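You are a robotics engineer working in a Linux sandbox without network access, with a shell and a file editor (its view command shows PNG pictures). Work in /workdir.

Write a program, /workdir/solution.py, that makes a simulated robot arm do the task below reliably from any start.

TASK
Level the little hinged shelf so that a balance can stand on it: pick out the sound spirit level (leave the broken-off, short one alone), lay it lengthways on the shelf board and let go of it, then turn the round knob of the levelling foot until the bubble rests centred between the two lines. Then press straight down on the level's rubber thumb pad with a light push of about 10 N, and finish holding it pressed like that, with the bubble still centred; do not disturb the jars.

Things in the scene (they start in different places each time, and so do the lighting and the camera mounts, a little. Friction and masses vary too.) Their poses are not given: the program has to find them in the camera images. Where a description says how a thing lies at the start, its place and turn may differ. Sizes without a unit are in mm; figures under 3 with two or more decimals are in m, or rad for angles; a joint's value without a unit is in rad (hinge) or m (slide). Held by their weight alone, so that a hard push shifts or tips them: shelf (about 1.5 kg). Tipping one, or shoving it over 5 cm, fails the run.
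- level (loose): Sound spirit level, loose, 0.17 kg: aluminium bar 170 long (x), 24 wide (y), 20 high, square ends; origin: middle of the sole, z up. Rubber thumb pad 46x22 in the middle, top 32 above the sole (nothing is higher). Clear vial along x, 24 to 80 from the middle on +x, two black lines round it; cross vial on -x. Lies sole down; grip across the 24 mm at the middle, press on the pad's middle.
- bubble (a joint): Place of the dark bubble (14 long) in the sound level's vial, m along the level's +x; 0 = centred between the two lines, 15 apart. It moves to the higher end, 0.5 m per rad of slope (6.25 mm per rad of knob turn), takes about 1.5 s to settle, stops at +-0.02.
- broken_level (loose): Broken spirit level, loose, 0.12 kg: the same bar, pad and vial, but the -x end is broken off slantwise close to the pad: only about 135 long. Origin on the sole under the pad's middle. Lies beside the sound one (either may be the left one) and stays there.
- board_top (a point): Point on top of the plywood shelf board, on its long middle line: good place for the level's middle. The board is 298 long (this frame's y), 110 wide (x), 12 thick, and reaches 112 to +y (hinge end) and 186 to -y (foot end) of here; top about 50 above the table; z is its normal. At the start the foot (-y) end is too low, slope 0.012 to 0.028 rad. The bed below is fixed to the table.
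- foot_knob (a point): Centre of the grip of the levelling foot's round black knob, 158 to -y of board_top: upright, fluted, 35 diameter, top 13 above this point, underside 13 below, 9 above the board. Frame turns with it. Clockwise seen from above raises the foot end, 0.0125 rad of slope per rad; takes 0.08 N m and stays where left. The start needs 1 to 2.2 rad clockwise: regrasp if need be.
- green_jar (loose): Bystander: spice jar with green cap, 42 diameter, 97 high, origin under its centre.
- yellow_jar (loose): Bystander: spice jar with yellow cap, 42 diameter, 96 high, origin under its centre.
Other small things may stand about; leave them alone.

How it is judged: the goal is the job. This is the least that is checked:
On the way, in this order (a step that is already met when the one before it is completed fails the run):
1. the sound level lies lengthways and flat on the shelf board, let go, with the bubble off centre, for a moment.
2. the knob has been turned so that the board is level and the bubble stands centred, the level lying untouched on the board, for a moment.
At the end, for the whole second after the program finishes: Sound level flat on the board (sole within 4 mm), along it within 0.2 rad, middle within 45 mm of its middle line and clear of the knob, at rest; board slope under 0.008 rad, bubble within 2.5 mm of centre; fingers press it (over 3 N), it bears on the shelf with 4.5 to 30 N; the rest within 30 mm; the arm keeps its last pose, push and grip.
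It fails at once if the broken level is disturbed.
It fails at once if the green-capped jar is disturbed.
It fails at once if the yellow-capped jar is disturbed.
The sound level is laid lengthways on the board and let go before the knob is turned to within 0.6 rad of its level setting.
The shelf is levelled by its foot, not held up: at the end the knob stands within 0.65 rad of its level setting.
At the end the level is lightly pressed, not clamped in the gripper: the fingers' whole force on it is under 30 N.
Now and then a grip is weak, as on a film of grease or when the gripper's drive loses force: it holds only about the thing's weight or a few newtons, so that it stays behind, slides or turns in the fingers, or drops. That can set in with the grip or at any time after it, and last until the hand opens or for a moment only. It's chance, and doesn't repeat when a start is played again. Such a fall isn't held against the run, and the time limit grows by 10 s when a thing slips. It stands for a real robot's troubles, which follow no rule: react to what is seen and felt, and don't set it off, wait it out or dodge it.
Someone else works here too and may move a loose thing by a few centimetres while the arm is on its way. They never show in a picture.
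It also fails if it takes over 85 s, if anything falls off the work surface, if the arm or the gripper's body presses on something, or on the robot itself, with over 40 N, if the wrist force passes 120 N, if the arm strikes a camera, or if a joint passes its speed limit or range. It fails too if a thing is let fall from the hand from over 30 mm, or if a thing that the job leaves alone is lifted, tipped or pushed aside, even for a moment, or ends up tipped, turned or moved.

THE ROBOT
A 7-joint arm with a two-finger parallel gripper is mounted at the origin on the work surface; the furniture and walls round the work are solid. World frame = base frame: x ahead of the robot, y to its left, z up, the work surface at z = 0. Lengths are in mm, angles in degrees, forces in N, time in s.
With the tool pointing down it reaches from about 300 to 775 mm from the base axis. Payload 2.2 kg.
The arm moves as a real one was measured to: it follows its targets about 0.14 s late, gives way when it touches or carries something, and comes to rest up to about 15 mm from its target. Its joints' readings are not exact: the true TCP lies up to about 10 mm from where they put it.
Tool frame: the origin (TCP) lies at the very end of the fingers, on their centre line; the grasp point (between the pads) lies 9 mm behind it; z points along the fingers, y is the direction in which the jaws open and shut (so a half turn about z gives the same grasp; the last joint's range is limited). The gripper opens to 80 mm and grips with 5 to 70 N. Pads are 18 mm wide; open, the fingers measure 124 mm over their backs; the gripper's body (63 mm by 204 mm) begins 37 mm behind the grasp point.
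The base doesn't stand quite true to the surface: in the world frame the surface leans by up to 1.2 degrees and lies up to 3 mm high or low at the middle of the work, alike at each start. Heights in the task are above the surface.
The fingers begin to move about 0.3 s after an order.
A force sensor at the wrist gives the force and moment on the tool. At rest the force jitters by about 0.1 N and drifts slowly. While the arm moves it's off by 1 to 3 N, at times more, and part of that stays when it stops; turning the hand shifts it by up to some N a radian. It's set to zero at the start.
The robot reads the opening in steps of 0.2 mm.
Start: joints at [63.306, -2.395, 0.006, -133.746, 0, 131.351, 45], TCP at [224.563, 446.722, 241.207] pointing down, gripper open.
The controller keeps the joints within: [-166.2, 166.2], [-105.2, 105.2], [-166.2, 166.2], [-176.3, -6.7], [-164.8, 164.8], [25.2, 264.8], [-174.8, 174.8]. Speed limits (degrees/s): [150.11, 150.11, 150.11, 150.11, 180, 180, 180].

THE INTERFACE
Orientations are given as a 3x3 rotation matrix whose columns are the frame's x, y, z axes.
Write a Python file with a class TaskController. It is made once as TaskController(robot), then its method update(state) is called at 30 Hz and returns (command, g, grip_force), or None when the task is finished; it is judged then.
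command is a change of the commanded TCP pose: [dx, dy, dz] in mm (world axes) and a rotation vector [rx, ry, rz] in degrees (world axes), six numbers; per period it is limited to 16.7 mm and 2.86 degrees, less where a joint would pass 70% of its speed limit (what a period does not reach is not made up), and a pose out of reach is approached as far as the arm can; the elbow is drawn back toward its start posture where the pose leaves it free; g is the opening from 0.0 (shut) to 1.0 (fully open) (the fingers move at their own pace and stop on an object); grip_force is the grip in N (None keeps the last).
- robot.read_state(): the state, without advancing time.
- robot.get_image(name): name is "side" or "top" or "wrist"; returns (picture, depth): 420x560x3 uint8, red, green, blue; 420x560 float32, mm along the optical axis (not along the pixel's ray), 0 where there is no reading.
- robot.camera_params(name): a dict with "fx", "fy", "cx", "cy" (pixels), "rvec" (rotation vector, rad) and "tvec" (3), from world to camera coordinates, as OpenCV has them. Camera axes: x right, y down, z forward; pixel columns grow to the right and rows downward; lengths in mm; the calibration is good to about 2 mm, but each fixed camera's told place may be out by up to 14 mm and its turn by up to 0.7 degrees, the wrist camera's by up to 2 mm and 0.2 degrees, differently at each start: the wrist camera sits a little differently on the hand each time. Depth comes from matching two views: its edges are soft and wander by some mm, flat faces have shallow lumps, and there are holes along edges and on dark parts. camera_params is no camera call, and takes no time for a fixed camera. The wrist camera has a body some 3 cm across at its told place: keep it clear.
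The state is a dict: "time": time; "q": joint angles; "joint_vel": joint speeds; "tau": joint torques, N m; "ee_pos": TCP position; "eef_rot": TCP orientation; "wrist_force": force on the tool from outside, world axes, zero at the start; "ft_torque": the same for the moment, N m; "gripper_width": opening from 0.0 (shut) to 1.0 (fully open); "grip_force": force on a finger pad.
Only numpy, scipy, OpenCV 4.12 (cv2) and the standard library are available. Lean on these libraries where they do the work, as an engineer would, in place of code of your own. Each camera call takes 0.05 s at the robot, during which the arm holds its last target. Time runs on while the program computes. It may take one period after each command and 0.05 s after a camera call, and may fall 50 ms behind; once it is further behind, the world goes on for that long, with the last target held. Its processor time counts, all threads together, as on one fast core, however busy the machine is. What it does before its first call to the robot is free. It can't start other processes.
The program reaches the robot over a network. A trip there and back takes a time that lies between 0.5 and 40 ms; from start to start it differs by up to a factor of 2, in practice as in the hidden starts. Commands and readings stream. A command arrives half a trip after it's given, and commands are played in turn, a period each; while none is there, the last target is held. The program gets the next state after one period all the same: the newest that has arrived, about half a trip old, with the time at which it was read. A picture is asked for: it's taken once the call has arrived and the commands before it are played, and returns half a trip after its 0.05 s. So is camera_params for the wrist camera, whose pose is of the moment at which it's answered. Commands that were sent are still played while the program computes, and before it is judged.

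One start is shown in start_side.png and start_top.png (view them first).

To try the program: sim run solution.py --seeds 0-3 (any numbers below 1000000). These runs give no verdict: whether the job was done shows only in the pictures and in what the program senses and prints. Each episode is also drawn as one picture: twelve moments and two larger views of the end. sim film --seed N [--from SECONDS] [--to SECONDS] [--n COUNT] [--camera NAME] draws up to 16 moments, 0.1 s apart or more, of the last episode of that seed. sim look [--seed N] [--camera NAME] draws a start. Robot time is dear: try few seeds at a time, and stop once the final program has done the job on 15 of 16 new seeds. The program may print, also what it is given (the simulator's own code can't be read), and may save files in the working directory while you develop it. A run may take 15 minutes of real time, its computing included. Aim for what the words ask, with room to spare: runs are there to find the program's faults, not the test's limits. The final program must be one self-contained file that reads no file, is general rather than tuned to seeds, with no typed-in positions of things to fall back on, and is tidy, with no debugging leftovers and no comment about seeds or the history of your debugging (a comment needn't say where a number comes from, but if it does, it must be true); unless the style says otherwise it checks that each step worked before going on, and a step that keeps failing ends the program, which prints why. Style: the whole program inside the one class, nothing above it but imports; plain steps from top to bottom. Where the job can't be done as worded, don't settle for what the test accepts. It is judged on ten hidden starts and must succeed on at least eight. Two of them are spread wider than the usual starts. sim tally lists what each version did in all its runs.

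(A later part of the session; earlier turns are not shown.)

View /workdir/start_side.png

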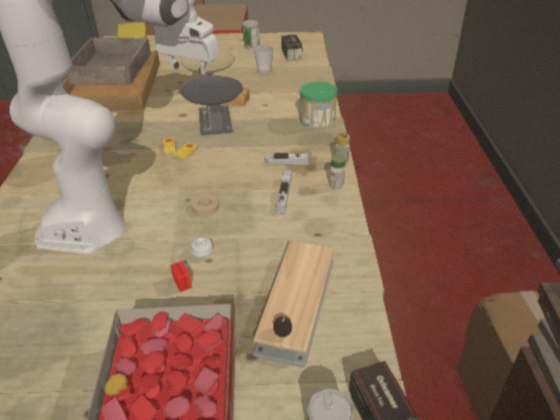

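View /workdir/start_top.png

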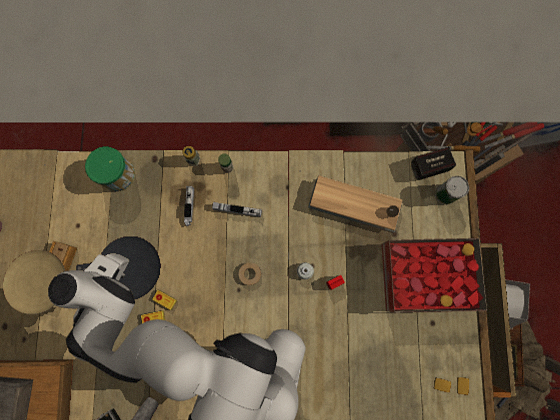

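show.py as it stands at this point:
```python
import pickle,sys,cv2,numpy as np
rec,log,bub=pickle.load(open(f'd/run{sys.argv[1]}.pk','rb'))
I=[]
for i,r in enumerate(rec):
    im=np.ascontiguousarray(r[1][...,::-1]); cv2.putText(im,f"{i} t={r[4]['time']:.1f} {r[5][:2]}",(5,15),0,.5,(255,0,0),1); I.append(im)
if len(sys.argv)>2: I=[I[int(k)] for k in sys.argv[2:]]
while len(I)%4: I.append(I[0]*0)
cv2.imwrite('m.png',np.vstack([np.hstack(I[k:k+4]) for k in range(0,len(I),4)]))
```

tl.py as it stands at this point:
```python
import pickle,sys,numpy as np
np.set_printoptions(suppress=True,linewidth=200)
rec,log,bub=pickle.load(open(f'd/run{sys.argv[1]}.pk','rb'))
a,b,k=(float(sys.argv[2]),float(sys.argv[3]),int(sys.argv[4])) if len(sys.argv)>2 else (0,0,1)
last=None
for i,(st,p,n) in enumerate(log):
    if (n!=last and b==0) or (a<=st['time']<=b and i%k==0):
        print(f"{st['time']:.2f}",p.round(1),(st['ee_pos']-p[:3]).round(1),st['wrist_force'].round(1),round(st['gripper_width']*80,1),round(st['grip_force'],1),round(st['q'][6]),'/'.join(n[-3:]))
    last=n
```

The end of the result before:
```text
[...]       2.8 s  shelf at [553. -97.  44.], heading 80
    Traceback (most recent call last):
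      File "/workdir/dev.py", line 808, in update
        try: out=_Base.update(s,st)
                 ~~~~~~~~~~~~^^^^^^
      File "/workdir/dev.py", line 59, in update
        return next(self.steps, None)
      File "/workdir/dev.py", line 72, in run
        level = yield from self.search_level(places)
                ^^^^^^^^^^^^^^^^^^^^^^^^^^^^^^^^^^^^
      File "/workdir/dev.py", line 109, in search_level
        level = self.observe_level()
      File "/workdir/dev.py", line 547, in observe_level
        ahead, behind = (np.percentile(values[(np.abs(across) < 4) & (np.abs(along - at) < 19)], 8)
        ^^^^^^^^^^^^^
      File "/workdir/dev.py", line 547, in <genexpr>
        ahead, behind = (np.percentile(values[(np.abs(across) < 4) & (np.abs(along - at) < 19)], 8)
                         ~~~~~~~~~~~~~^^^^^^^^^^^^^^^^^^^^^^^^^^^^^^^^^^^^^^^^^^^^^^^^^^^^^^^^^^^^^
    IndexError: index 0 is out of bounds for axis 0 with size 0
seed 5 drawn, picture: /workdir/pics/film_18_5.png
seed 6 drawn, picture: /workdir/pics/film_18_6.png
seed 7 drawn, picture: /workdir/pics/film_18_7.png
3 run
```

```bash
cd /workdir; wc -l solution.py; python3 show.py 19889944; cp m.png a.png; python3 show.py 19900953; python3 -c "
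import cv2,numpy as np
cv2.imwrite('m.png',np.vstack([cv2.imread('a.png'),cv2.imread('m.png')]))"; python3 tl.py 19901147;  python3 tl.py 19901147 6.5 11 3; python3 tl.py 19901147 35.5 41 3; python3 - <<'E'
import pickle,numpy as np
for t in ('19901147','19901037'):
  rec,log,bub=pickle.load(open(f'/workdir/d/run{t}.pk','rb'))
  F=[np.linalg.norm(l[0]['wrist_force']) for l in log]; i=np.argmax(F); print(log[i][0]['time'],log[i][0]['wrist_force'],log[i][2])
E
```

View /workdir/m.png

View /workdir/pics/film_15_0.png

```text
779 solution.py
0.00 [224.9 446.7 241.2  63.3   0. ] [-0.   0.1 -0. ] [0. 0. 0.] 80.0 0.0 45 survey/look_down_on/move
2.45 [ 422.2 -165.6  273.4   -3.4   22.6] [-8.3  4.8  0.2] [-0.1 -1.2  0.3] 80.0 0.0 35 survey/look_down_on/wait
2.85 [ 422.3 -165.6  273.4   -3.4   22.6] [-0.7 -0.4 -2.2] [ 0.  -0.2  0.1] 80.0 0.0 34 search_level/look_down_on/move
4.19 [515.   79.2 290.5   0.   22.6] [-3.6 -5.  -1.5] [1.  1.9 0.3] 80.0 0.0 59 search_level/look_down_on/wait
4.59 [515.   79.2 290.5   0.   22.6] [ 2.1 -0.8 -2.4] [-0.  -0.5 -0. ] 80.0 0.0 60 lay_level_on_board/grip_level/move
7.67 [536.2  72.4  90.6 115.2  -0. ] [-1.2 -2.1 -3.1] [-0.4  0.3 -1.8] 80.0 0.0 -64 lay_level_on_board/grip_level/wait
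8.07 [536.2  72.4  90.6 115.2  -0. ] [ 3.8 -1.3 -3.8] [-0.6 -0.1  0. ] 80.0 0.0 -64 lay_level_on_board/grip_level/move
9.14 [539.7  71.1  39.8 115.3  -0. ] [-5.2 -1.2 -2. ] [-0.8 -0.1 -0.5] 50.0 0.0 -65 grip_level/move/settle
9.34 [539.7  71.1  39.8 115.3  -0. ] [ 0.2 -0.1 -1.2] [ 0.1 -0.4 -0.1] 50.0 0.0 -65 move/settle/wait
9.47 [539.7  71.1  39.7 115.3  -0. ] [ 1.8  0.1 -0.2] [-0.3 -0.4 -0. ] 50.0 0.0 -65 grip_level/lower_freely/move
10.93 [539.7  71.1   1.8 115.3   0. ] [-0.5 -0.  -0.1] [-0.7 -0.1  0.2] 50.0 0.0 -65 lay_level_on_board/grip_level/lower_freely
11.59 [539.7  71.1   1.8 115.3   0. ] [ 0.7  0.2 -0.7] [-0.5 -0.2  0.2] 50.0 0.0 -65 grip_level/close_fingers/wait
12.36 [539.7  71.1   1.8 115.3   0. ] [ 0.7  0.3 -0.8] [-0.6 -0.5 -0.6] 23.5 40.0 -65 lay_level_on_board/carry_to_board/move
15.38 [ 460.6 -130.8   74.9   84.4    0. ] [-1.6 -3.4 -0.4] [-0.4 -0.6 -1.6] 23.5 40.0 -60 carry_to_board/move/settle
15.68 [ 460.6 -130.8   74.9   84.4    0. ] [-0.5 -0.  -0. ] [ 0.   0.4 -1.5] 23.5 40.0 -59 move/settle/wait
15.81 [ 460.6 -130.8   74.9   84.4    0. ] [ 0.3  2.5 -0.2] [-0.   0.5 -1.8] 23.5 40.0 -59 set_down/force_at_rest/wait
16.01 [ 460.6 -130.8   73.1   84.4    0. ] [0.1 2.  1.5] [-0.1 -0.  -1.8] 23.7 20.0 -58 lay_level_on_board/carry_to_board/set_down
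17.07 [ 460.6 -130.8   48.8   84.4    0. ] [-2.8  1.3  4.5] [-1.3  0.3  2. ] 23.7 20.0 -58 set_down/open_fingers/wait
17.68 [ 460.5 -129.8   52.6   84.4    0. ] [ 0.  0. -0.] [-0.6  0.2 -0.3] 47.9 0.0 -58 set_down/rise_to/move
18.77 [ 460.5 -129.8  111.    84.4    0. ] [ 4.9 -1.   0.7] [0.  0.1 1. ] 50.0 0.0 -57 lay_level_on_board/inspect_level/move
19.31 [ 460.7 -130.9  133.9   84.4    0. ] [-0.7  0.5 -6.4] [-0.2  0.6  0.2] 68.8 0.0 -56 lay_level_on_board/inspect_level/wait
19.81 [ 460.7 -130.9  133.9   84.4    0. ] [-0.1 -0.5  5.7] [-0.3 -0.2  0.1] 80.0 0.0 -56 centre_bubble/settled_bubble/wait
20.29 [ 460.7 -131.   133.9   84.4    0. ] [-0.1 -0.4  5.7] [-0.4 -0.   0.4] 80.0 0.0 -56 centre_bubble/turn_knob/move
21.51 [ 445.3 -288.2  116.2  115.1   -0. ] [-6.9  1.   1.9] [-0.4 -0.8  0. ] 80.0 0.0 -101 centre_bubble/turn_knob/wait
22.11 [ 445.3 -288.2  116.2  115.1   -0. ] [-0.2  1.3 -0.7] [-0.6  0.3 -0.1] 80.0 0.0 -103 centre_bubble/turn_knob/move
22.97 [ 449.9 -292.8   87.8  115.1    0. ] [-2.   0.7 -0.3] [-0.3  0.3 -0.3] 58.0 0.0 -103 turn_knob/move/settle
23.97 [ 449.9 -292.8   87.8  115.1    0. ] [ 2.2 -1.7 -2.6] [-0.6 -0.4  0.1] 58.0 0.0 -104 move/settle/wait
24.10 [ 449.9 -292.8   87.7  115.1    0. ] [ 2.3 -1.7 -2.4] [-0.4 -0.3  0.2] 58.0 0.0 -103 turn_knob/lower_freely/move
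25.27 [ 449.9 -292.8   59.8  115.1   -0. ] [-3.8  2.4 -0.1] [-0.5  0.2  0.1] 58.0 0.0 -103 centre_bubble/turn_knob/lower_freely
25.93 [ 449.9 -292.8   59.8  115.1   -0. ] [-0.9  0.6  0.5] [-0.3  0.2 -0.2] 58.0 0.0 -103 turn_knob/force_at_rest/wait
26.13 [ 449.9 -292.8   59.8  115.1   -0. ] [-0.4  0.3  0.1] [-0.5  0.2 -0. ] 58.0 0.0 -103 turn_knob/close_fingers/wait
26.87 [ 449.9 -292.8   59.8  115.1   -0. ] [-0.2  0.1  0.1] [-1.4  0.5  1.2] 34.3 25.0 -104 centre_bubble/turn_knob/twist
30.13 [ 448.1 -290.7   74.1   -5.9   -0. ] [ 0.9 -0.2 -6.9] [-2.9  1.2  3.5] 34.3 25.0 10 turn_knob/open_fingers/wait
30.70 [ 448.1 -290.7   74.1   -5.9   -0. ] [ 2.2 -0.7 -7.2] [-0.2 -0.   0.1] 55.6 0.0 11 turn_knob/rise_to/move
31.57 [ 448.1 -290.7  111.8   -5.9   -0. ] [ 3.9 -2.2  1.7] [-0.4 -0.5  0.4] 58.0 0.0 14 centre_bubble/inspect_level/move
33.20 [ 461.1 -129.5  135.3   83.9   -0. ] [-0.6 -0.6  0.6] [-0.7  1.1  0.5] 80.0 0.0 -52 centre_bubble/inspect_level/wait
33.70 [ 461.1 -129.5  135.3   83.9   -0. ] [-1.5  1.4  1. ] [-0.4 -0.   0.4] 80.0 0.0 -54 centre_bubble/settled_bubble/wait
34.23 [ 461.1 -129.5  135.3   83.9   -0. ] [-1.5  1.4  0.9] [-0.1 -0.   0.6] 80.0 0.0 -54 run/press/move
35.67 [ 461.8 -129.    91.7   84.7    0. ] [-2.7  0.9  1.2] [-0.1 -0.2 -0.2] 0.4 0.0 -54 press/move/settle
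35.88 [ 461.8 -129.    91.7   84.7    0. ] [-1.1  0.3  0.1] [-0.4  0.1  0.2] 0.4 0.0 -54 move/settle/wait
36.01 [ 461.8 -129.    91.7   84.7    0. ] [-0.8  0.1  0.2] [-0.3  0.3  0. ] 0.4 0.0 -54 press/force_at_rest/wait
36.21 [ 461.8 -129.    91.2   84.7    0. ] [-0.8  0.1  0.7] [-0.4  0.3  0. ] 0.4 0.0 -54 run/press
40.87 [ 445.7 -124.8   74.8   84.7    0. ] [16.9 -4.8  6.8] [-0.5  0.6 10.2] 0.4 5.1 -54 run
6.57 [536.1  72.4 260.6 115.    0.1] [0.2 3.5 0.3] [-0.4  0.  -0.2] 80.0 0.0 -58 lay_level_on_board/grip_level/move
6.67 [536.2  72.4 260.5 115.2   0. ] [ 0.2  3.4 -0.5] [-0.6  0.3 -0.2] 80.0 0.0 -61 lay_level_on_board/grip_level/move
6.77 [536.2  72.4 259.4 115.2   0. ] [0.3 2.5 0.7] [-0.3  0.4 -0.3] 80.0 0.0 -63 lay_level_on_board/grip_level/move
6.87 [536.2  72.4 251.3 115.2   0. ] [0.5 1.3 8.7] [-0.2  0.1 -0. ] 80.0 0.0 -64 lay_level_on_board/grip_level/move
6.97 [536.2  72.4 231.2 115.2   0. ] [ 1.1  0.5 27.5] [-0.5 -0.   1.1] 80.0 0.0 -64 lay_level_on_board/grip_level/move
7.07 [536.2  72.4 202.  115.2   0. ] [ 3.2  0.5 49.4] [-0.5  0.3  2.3] 80.0 0.0 -64 lay_level_on_board/grip_level/move
7.17 [536.2  72.4 170.2 115.2   0. ] [ 4.6  0.6 61.5] [-0.2 -0.4  2.1] 80.0 0.0 -64 lay_level_on_board/grip_level/move
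7.27 [536.2  72.4 138.7 115.2   0. ] [ 4.   0.3 62.1] [-0.6  0.5  0.7] 80.0 0.0 -64 lay_level_on_board/grip_level/move
7.37 [536.2  72.4 111.8 115.2   0. ] [ 2.5 -0.4 53.4] [-0.7 -0.   0.6] 80.0 0.0 -64 lay_level_on_board/grip_level/move
7.47 [536.2  72.4  95.9 115.2   0. ] [ 1.3 -1.  35.3] [-0.4 -0.8 -0.5] 80.0 0.0 -64 lay_level_on_board/grip_level/move
7.57 [536.2  72.4  90.9 115.2   0. ] [ 0.3 -1.6 13. ] [-0.8 -0.9 -1.6] 80.0 0.0 -64 lay_level_on_board/grip_level/move
7.67 [536.2  72.4  90.6 115.2  -0. ] [-1.2 -2.1 -3.1] [-0.4  0.3 -1.8] 80.0 0.0 -64 lay_level_on_board/grip_level/wait
7.77 [536.2  72.4  90.6 115.2  -0. ] [-1.4 -2.1 -7.4] [-0.4  0.1 -0.9] 80.0 0.0 -64 lay_level_on_board/grip_level/wait
7.87 [536.2  72.4  90.6 115.2  -0. ] [ 0.8 -1.8 -5.9] [-0.5  0.2  0.5] 80.0 0.0 -64 lay_level_on_board/grip_level/wait
7.97 [536.2  72.4  90.6 115.2  -0. ] [ 3.  -1.5 -4.4] [-0.4 -0.   0.5] 80.0 0.0 -64 lay_level_on_board/grip_level/wait
8.07 [536.2  72.4  90.6 115.2  -0. ] [ 3.8 -1.3 -3.8] [-0.6 -0.1  0. ] 80.0 0.0 -64 lay_level_on_board/grip_level/move
8.28 [536.2  72.4  89.8 115.2  -0. ] [ 3.8 -1.1 -3. ] [-0.6  0.   0.2] 80.0 0.0 -64 lay_level_on_board/grip_level/move
8.38 [536.5  72.3  86.2 115.2  -0. ] [ 3.5 -0.7  0.5] [-0.7  0.   0.2] 80.0 0.0 -64 lay_level_on_board/grip_level/move
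8.47 [537.   72.1  79.1 115.2  -0. ] [ 3.  -0.2  7.6] [-0.6  0.2  0.2] 80.0 0.0 -64 lay_level_on_board/grip_level/move
8.57 [537.6  71.9  69.9 115.2  -0. ] [ 2.1  0.2 16.4] [-0.5  0.3  0.7] 73.8 0.0 -64 lay_level_on_board/grip_level/move
8.68 [538.3  71.6  60.4 115.3  -0. ] [ 0.9  0.4 23. ] [-0.2  0.1  0.8] 64.5 0.0 -64 lay_level_on_board/grip_level/move
8.78 [538.9  71.4  51.2 115.3  -0. ] [-0.6  0.2 24.3] [-0.4 -0.1  1.4] 54.6 0.0 -65 lay_level_on_board/grip_level/move
8.88 [539.4  71.2  44.1 115.3  -0. ] [-2.1 -0.3 19.6] [-0.4 -0.2  0.6] 50.5 0.0 -65 lay_level_on_board/grip_level/move
8.97 [539.6  71.1  40.6 115.3  -0. ] [-4.1 -0.9 10.5] [-0.3  0.4 -0.4] 50.0 0.0 -65 lay_level_on_board/grip_level/move
9.07 [539.7  71.1  39.8 115.3  -0. ] [-5.5 -1.2  1.5] [-0.3 -0.3 -0.7] 50.0 0.0 -65 lay_level_on_board/grip_level/move
9.18 [539.7  71.1  39.8 115.3  -0. ] [-4.6 -1.  -2.8] [-1.  -0.4 -0.8] 50.0 0.0 -65 grip_level/move/settle
9.28 [539.7  71.1  39.8 115.3  -0. ] [-1.7 -0.5 -2.3] [-0.2 -0.5 -0. ] 50.0 0.0 -65 grip_level/move/settle
9.38 [539.7  71.1  39.8 115.3  -0. ] [ 0.9 -0.  -0.7] [ 0.3 -0.6  0.2] 50.0 0.0 -65 move/settle/wait
9.47 [539.7  71.1  39.7 115.3  -0. ] [ 1.8  0.1 -0.2] [-0.3 -0.4 -0. ] 50.0 0.0 -65 grip_level/lower_freely/move
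9.62 [539.7  71.1  39.4 115.3  -0. ] [1.8 0.1 0.1] [-0.2 -0.5  0.1] 50.0 0.0 -65 grip_level/lower_freely/move
9.72 [539.7  71.1  38.  115.3  -0. ] [1.8 0.2 1.6] [-0.3 -0.3  0.1] 50.0 0.0 -65 grip_level/lower_freely/move
9.82 [539.7  71.1  35.  115.3  -0. ] [1.8 0.2 4.5] [-0.2 -0.5  0. ] 50.0 0.0 -65 grip_level/lower_freely/move
9.93 [539.7  71.1  31.2 115.3  -0. ] [1.4 0.3 7.7] [-0.6 -0.   0.3] 50.0 0.0 -65 grip_level/lower_freely/move
10.03 [539.7  71.1  27.3 115.3  -0. ] [0.3 0.1 9.3] [-0.3  0.1  0.3] 50.0 0.0 -65 grip_level/lower_freely/move
10.12 [539.7  71.1  23.4 115.3  -0. ] [-0.9 -0.   9.4] [-0.4  0.2  0.9] 50.0 0.0 -65 grip_level/lower_freely/move
10.22 [539.7  71.1  19.4 115.3  -0. ] [-1.9 -0.2  8.4] [-0.6 -0.3  0.6] 50.0 0.0 -65 grip_level/lower_freely/move
10.32 [539.7  71.1  15.5 115.3  -0. ] [-2.8 -0.3  7.1] [-1.  -0.1 -0.2] 50.0 0.0 -65 grip_level/lower_freely/move
10.43 [539.7  71.1  11.6 115.3  -0. ] [-2.9 -0.3  6.5] [-0.9 -0.1 -0. ] 50.0 0.0 -65 grip_level/lower_freely/move
10.53 [539.7  71.1   7.7 115.3  -0. ] [-2.1 -0.2  6.7] [-0.3  0.3  0.1] 50.0 0.0 -65 grip_level/lower_freely/move
10.62 [539.7  71.1   4.4 115.3  -0. ] [-1.2 -0.   6.6] [-0.4  0.1  0.4] 50.0 0.0 -65 grip_level/lower_freely/move
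10.72 [539.7  71.1   2.4 115.3  -0. ] [-0.7  0.   5. ] [-0.7 -0.1  0.1] 50.0 0.0 -65 grip_level/lower_freely/move
10.82 [539.7  71.1   1.8 115.3  -0. ] [-0.6 -0.   2.3] [-0.4 -0.1 -0.1] 50.0 0.0 -65 grip_level/lower_freely/move
10.93 [539.7  71.1   1.8 115.3   0. ] [-0.5 -0.  -0.1] [-0.7 -0.1  0.2] 50.0 0.0 -65 lay_level_on_board/grip_level/lower_freely
35.51 [ 461.8 -129.    92.1   84.7   -0. ] [-4.8  1.2  4.5] [-0.3  0.3 -0.2] 1.1 0.0 -54 run/press/move
35.61 [ 461.8 -129.    91.7   84.7   -0. ] [-3.6  1.1  2.3] [-0.1  0.  -0.4] 0.4 0.0 -54 run/press/move
35.71 [ 461.8 -129.    91.7   84.7    0. ] [-2.3  0.8  0.8] [-0.  -0.1 -0.2] 0.4 0.0 -54 press/move/settle
35.81 [ 461.8 -129.    91.7   84.7    0. ] [-1.4  0.5  0.2] [-0.3 -0.1 -0.1] 0.4 0.0 -54 press/move/settle
35.91 [ 461.8 -129.    91.7   84.7    0. ] [-1.   0.2  0.1] [-0.2  0.   0. ] 0.4 0.0 -54 move/settle/wait
36.01 [ 461.8 -129.    91.7   84.7    0. ] [-0.8  0.1  0.2] [-0.3  0.3  0. ] 0.4 0.0 -54 press/force_at_rest/wait
36.11 [ 461.8 -129.    91.7   84.7    0. ] [-0.8  0.1  0.2] [-0.5  0.2  0.4] 0.4 0.0 -54 press/force_at_rest/wait
36.21 [ 461.8 -129.    91.2   84.7    0. ] [-0.8  0.1  0.7] [-0.4  0.3  0. ] 0.4 0.0 -54 run/press
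36.37 [ 461.8 -129.    89.7   84.7    0. ] [-0.8  0.   2.1] [-0.5  0.1  0.1] 0.4 0.0 -54 run/press
36.47 [ 461.8 -129.    88.2   84.7    0. ] [-0.8  0.   3.3] [-0.6  0.4  0.2] 0.4 0.0 -54 run/press
36.57 [ 461.8 -129.    86.7   84.7    0. ] [-0.8 -0.   3.9] [-0.3  0.2 -0.1] 0.4 0.0 -54 run/press
36.67 [ 461.8 -129.    85.2   84.7    0. ] [-0.9 -0.   3.9] [-0.1 -0.2  0.1] 0.4 0.0 -54 run/press
36.77 [ 461.8 -129.    83.7   84.7    0. ] [-1.   0.   3.7] [0.1 0.2 0.1] 0.4 0.0 -54 run/press
36.87 [ 461.8 -129.    82.2   84.7    0. ] [-1.1  0.   3.5] [-0.2  0.1 -0.3] 0.4 0.0 -54 run/press
36.97 [ 461.8 -129.    80.7   84.7    0. ] [-1.3  0.1  3.4] [-0.4  0.2 -0.2] 0.4 0.0 -54 run/press
37.07 [ 461.8 -129.    79.2   84.7    0. ] [-1.3  0.1  3.4] [-0.4  0.1  0.2] 0.4 0.0 -54 run/press
37.17 [ 461.5 -128.9   78.2   84.7    0. ] [-0.7 -0.1  3.6] [-0.6  0.2  1.1] 0.4 0.4 -54 run/press
37.27 [ 461.3 -128.9   76.7   84.7    0. ] [-0.4 -0.1  5.1] [-1.6  0.3  2.4] 0.4 1.3 -54 run/press
37.37 [ 461.  -128.9   75.2   84.7    0. ] [-0.  -0.2  6.6] [-1.4  0.3  3.1] 0.4 1.7 -54 run/press
37.47 [ 460.7 -128.9   73.8   84.7    0. ] [ 0.5 -0.2  8. ] [-1.6  0.3  4.3] 0.4 2.2 -54 run/press
37.57 [ 460.4 -128.9   72.5   84.7    0. ] [ 1.1 -0.3  9.2] [-2.1  0.6  5.2] 0.4 2.7 -54 run/press
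37.67 [ 459.9 -128.8   71.5   84.7    0. ] [ 1.8 -0.5 10.2] [-2.3  0.7  6.1] 0.4 3.1 -54 run/press
37.77 [ 459.5 -128.7   70.6   84.7    0. ] [ 2.4 -0.6 11.1] [-2.3  0.6  6.6] 0.4 3.4 -54 run/press
37.87 [ 459.  -128.7   69.9   84.7    0. ] [ 3.1 -0.8 11.8] [-2.4  0.5  7.2] 0.4 3.7 -54 run/press
37.97 [ 458.6 -128.5   69.3   84.7    0. ] [ 3.7 -0.9 12.4] [-2.4  0.8  7.9] 0.4 3.9 -54 run/press
38.07 [ 458.1 -128.4   68.8   84.7    0. ] [ 4.3 -1.1 12.9] [-2.4  0.8  8.3] 0.4 4.1 -54 run/press
38.17 [ 457.6 -128.3   68.3   84.7    0. ] [ 4.8 -1.2 13.3] [-2.2  0.9  8.2] 0.4 4.2 -54 run/press
38.27 [ 457.1 -128.2   67.9   84.7    0. ] [ 5.4 -1.4 13.7] [-2.5  0.8  8.4] 0.4 4.4 -54 run/press
38.37 [ 456.6 -128.    67.6   84.7    0. ] [ 6.  -1.5 14. ] [-2.7  0.8  9. ] 0.4 4.5 -54 run/press
38.47 [ 456.1 -127.9   67.4   84.7    0. ] [ 6.6 -1.7 14.3] [-2.7  0.9  9.1] 0.4 4.6 -54 run/press
38.57 [ 455.5 -127.7   67.2   84.7    0. ] [ 7.2 -1.9 14.4] [-2.7  1.   9.4] 0.4 4.7 -54 run/press
38.67 [ 454.9 -127.6   67.    84.7    0. ] [ 7.8 -2.  14.6] [-2.8  0.9  9.5] 0.4 4.7 -54 run/press
38.77 [ 454.3 -127.4   67.1   84.7    0. ] [ 8.4 -2.2 14.6] [-3.   1.1 10.7] 0.4 5.3 -54 run/press
38.87 [ 453.7 -127.2   67.4   84.7    0. ] [ 9.1 -2.4 14.2] [-3.4  1.  11.6] 0.4 5.8 -54 run/press
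38.97 [ 452.9 -127.    67.9   84.7    0. ] [ 9.8 -2.6 13.7] [-3.8  1.4 12.5] 0.4 6.2 -54 run/press
39.07 [ 452.  -126.7   68.6   84.7    0. ] [10.7 -2.9 13. ] [-4.   1.3 13.2] 0.4 6.6 -54 run/press
39.17 [ 451.2 -126.5   69.4   84.7    0. ] [11.5 -3.1 12.2] [-4.2  1.4 13.9] 0.4 6.9 -54 run/press
39.27 [ 450.3 -126.2   70.4   84.7    0. ] [12.4 -3.4 11.2] [-4.3  1.3 14.3] 0.4 7.1 -54 run/press
39.37 [ 449.5 -126.    71.4   84.7    0. ] [13.2 -3.6 10.2] [-3.8  1.3 13.8] 0.4 6.9 -54 run/press
39.47 [ 448.8 -125.8   72.1   84.7    0. ] [13.9 -3.8  9.4] [-3.2  1.1 13.3] 0.4 6.6 -54 run/press
39.57 [ 448.2 -125.6   72.8   84.7    0. ] [14.4 -4.   8.8] [-2.6  1.  12.5] 0.4 6.2 -54 run/press
39.67 [ 447.7 -125.5   73.2   84.7    0. ] [14.9 -4.1  8.3] [-2.3  0.7 12. ] 0.4 6.0 -54 run/press
39.77 [ 447.3 -125.4   73.6   84.7    0. ] [15.3 -4.2  8. ] [-2.   0.7 11.5] 0.4 5.8 -54 run/press
39.87 [ 447.  -125.3   73.9   84.7    0. ] [15.6 -4.3  7.7] [-1.7  0.5 11.2] 0.4 5.6 -54 run/press
39.97 [ 446.7 -125.2   74.1   84.7    0. ] [15.9 -4.4  7.4] [-1.3  0.7 11. ] 0.4 5.5 -54 run/press
40.07 [ 446.5 -125.2   74.3   84.7    0. ] [16.1 -4.4  7.3] [-1.3  0.6 10.8] 0.4 5.4 -54 run/press
40.17 [ 446.4 -125.1   74.4   84.7    0. ] [16.3 -4.5  7.2] [-1.1  0.6 10.6] 0.4 5.3 -54 run/press
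40.27 [ 446.2 -125.1   74.6   84.7    0. ] [16.4 -4.5  7. ] [-0.9  0.5 10.8] 0.4 5.2 -54 run/press
40.37 [ 446.1 -125.    74.6   84.7    0. ] [16.5 -4.6  7. ] [-1.   0.5 10.3] 0.4 5.2 -54 run/press
40.47 [ 446.  -125.    74.7   84.7    0. ] [16.6 -4.6  6.9] [-0.9  0.4 10.4] 0.4 5.1 -54 run/press
40.57 [ 445.9 -124.9   74.7   84.7    0. ] [16.7 -4.7  6.8] [-0.9  0.4 10.3] 0.4 5.1 -54 run/press
40.67 [ 445.8 -124.9   74.8   84.7    0. ] [16.8 -4.7  6.8] [-0.9  0.5 10.3] 0.4 5.1 -54 run/press
40.77 [ 445.7 -124.8   74.8   84.7    0. ] [16.9 -4.8  6.8] [-0.6  0.4 10.2] 0.4 5.1 -54 run/press
40.87 [ 445.7 -124.8   74.8   84.7    0. ] [16.9 -4.8  6.8] [-0.5  0.6 10.2] 0.4 5.1 -54 run
39.3 [-4.06599022  1.40934369 14.43971493] ['run', 'press']
40.175 [-4.53649806  0.25142331 14.06268859] ['run', 'press']
```

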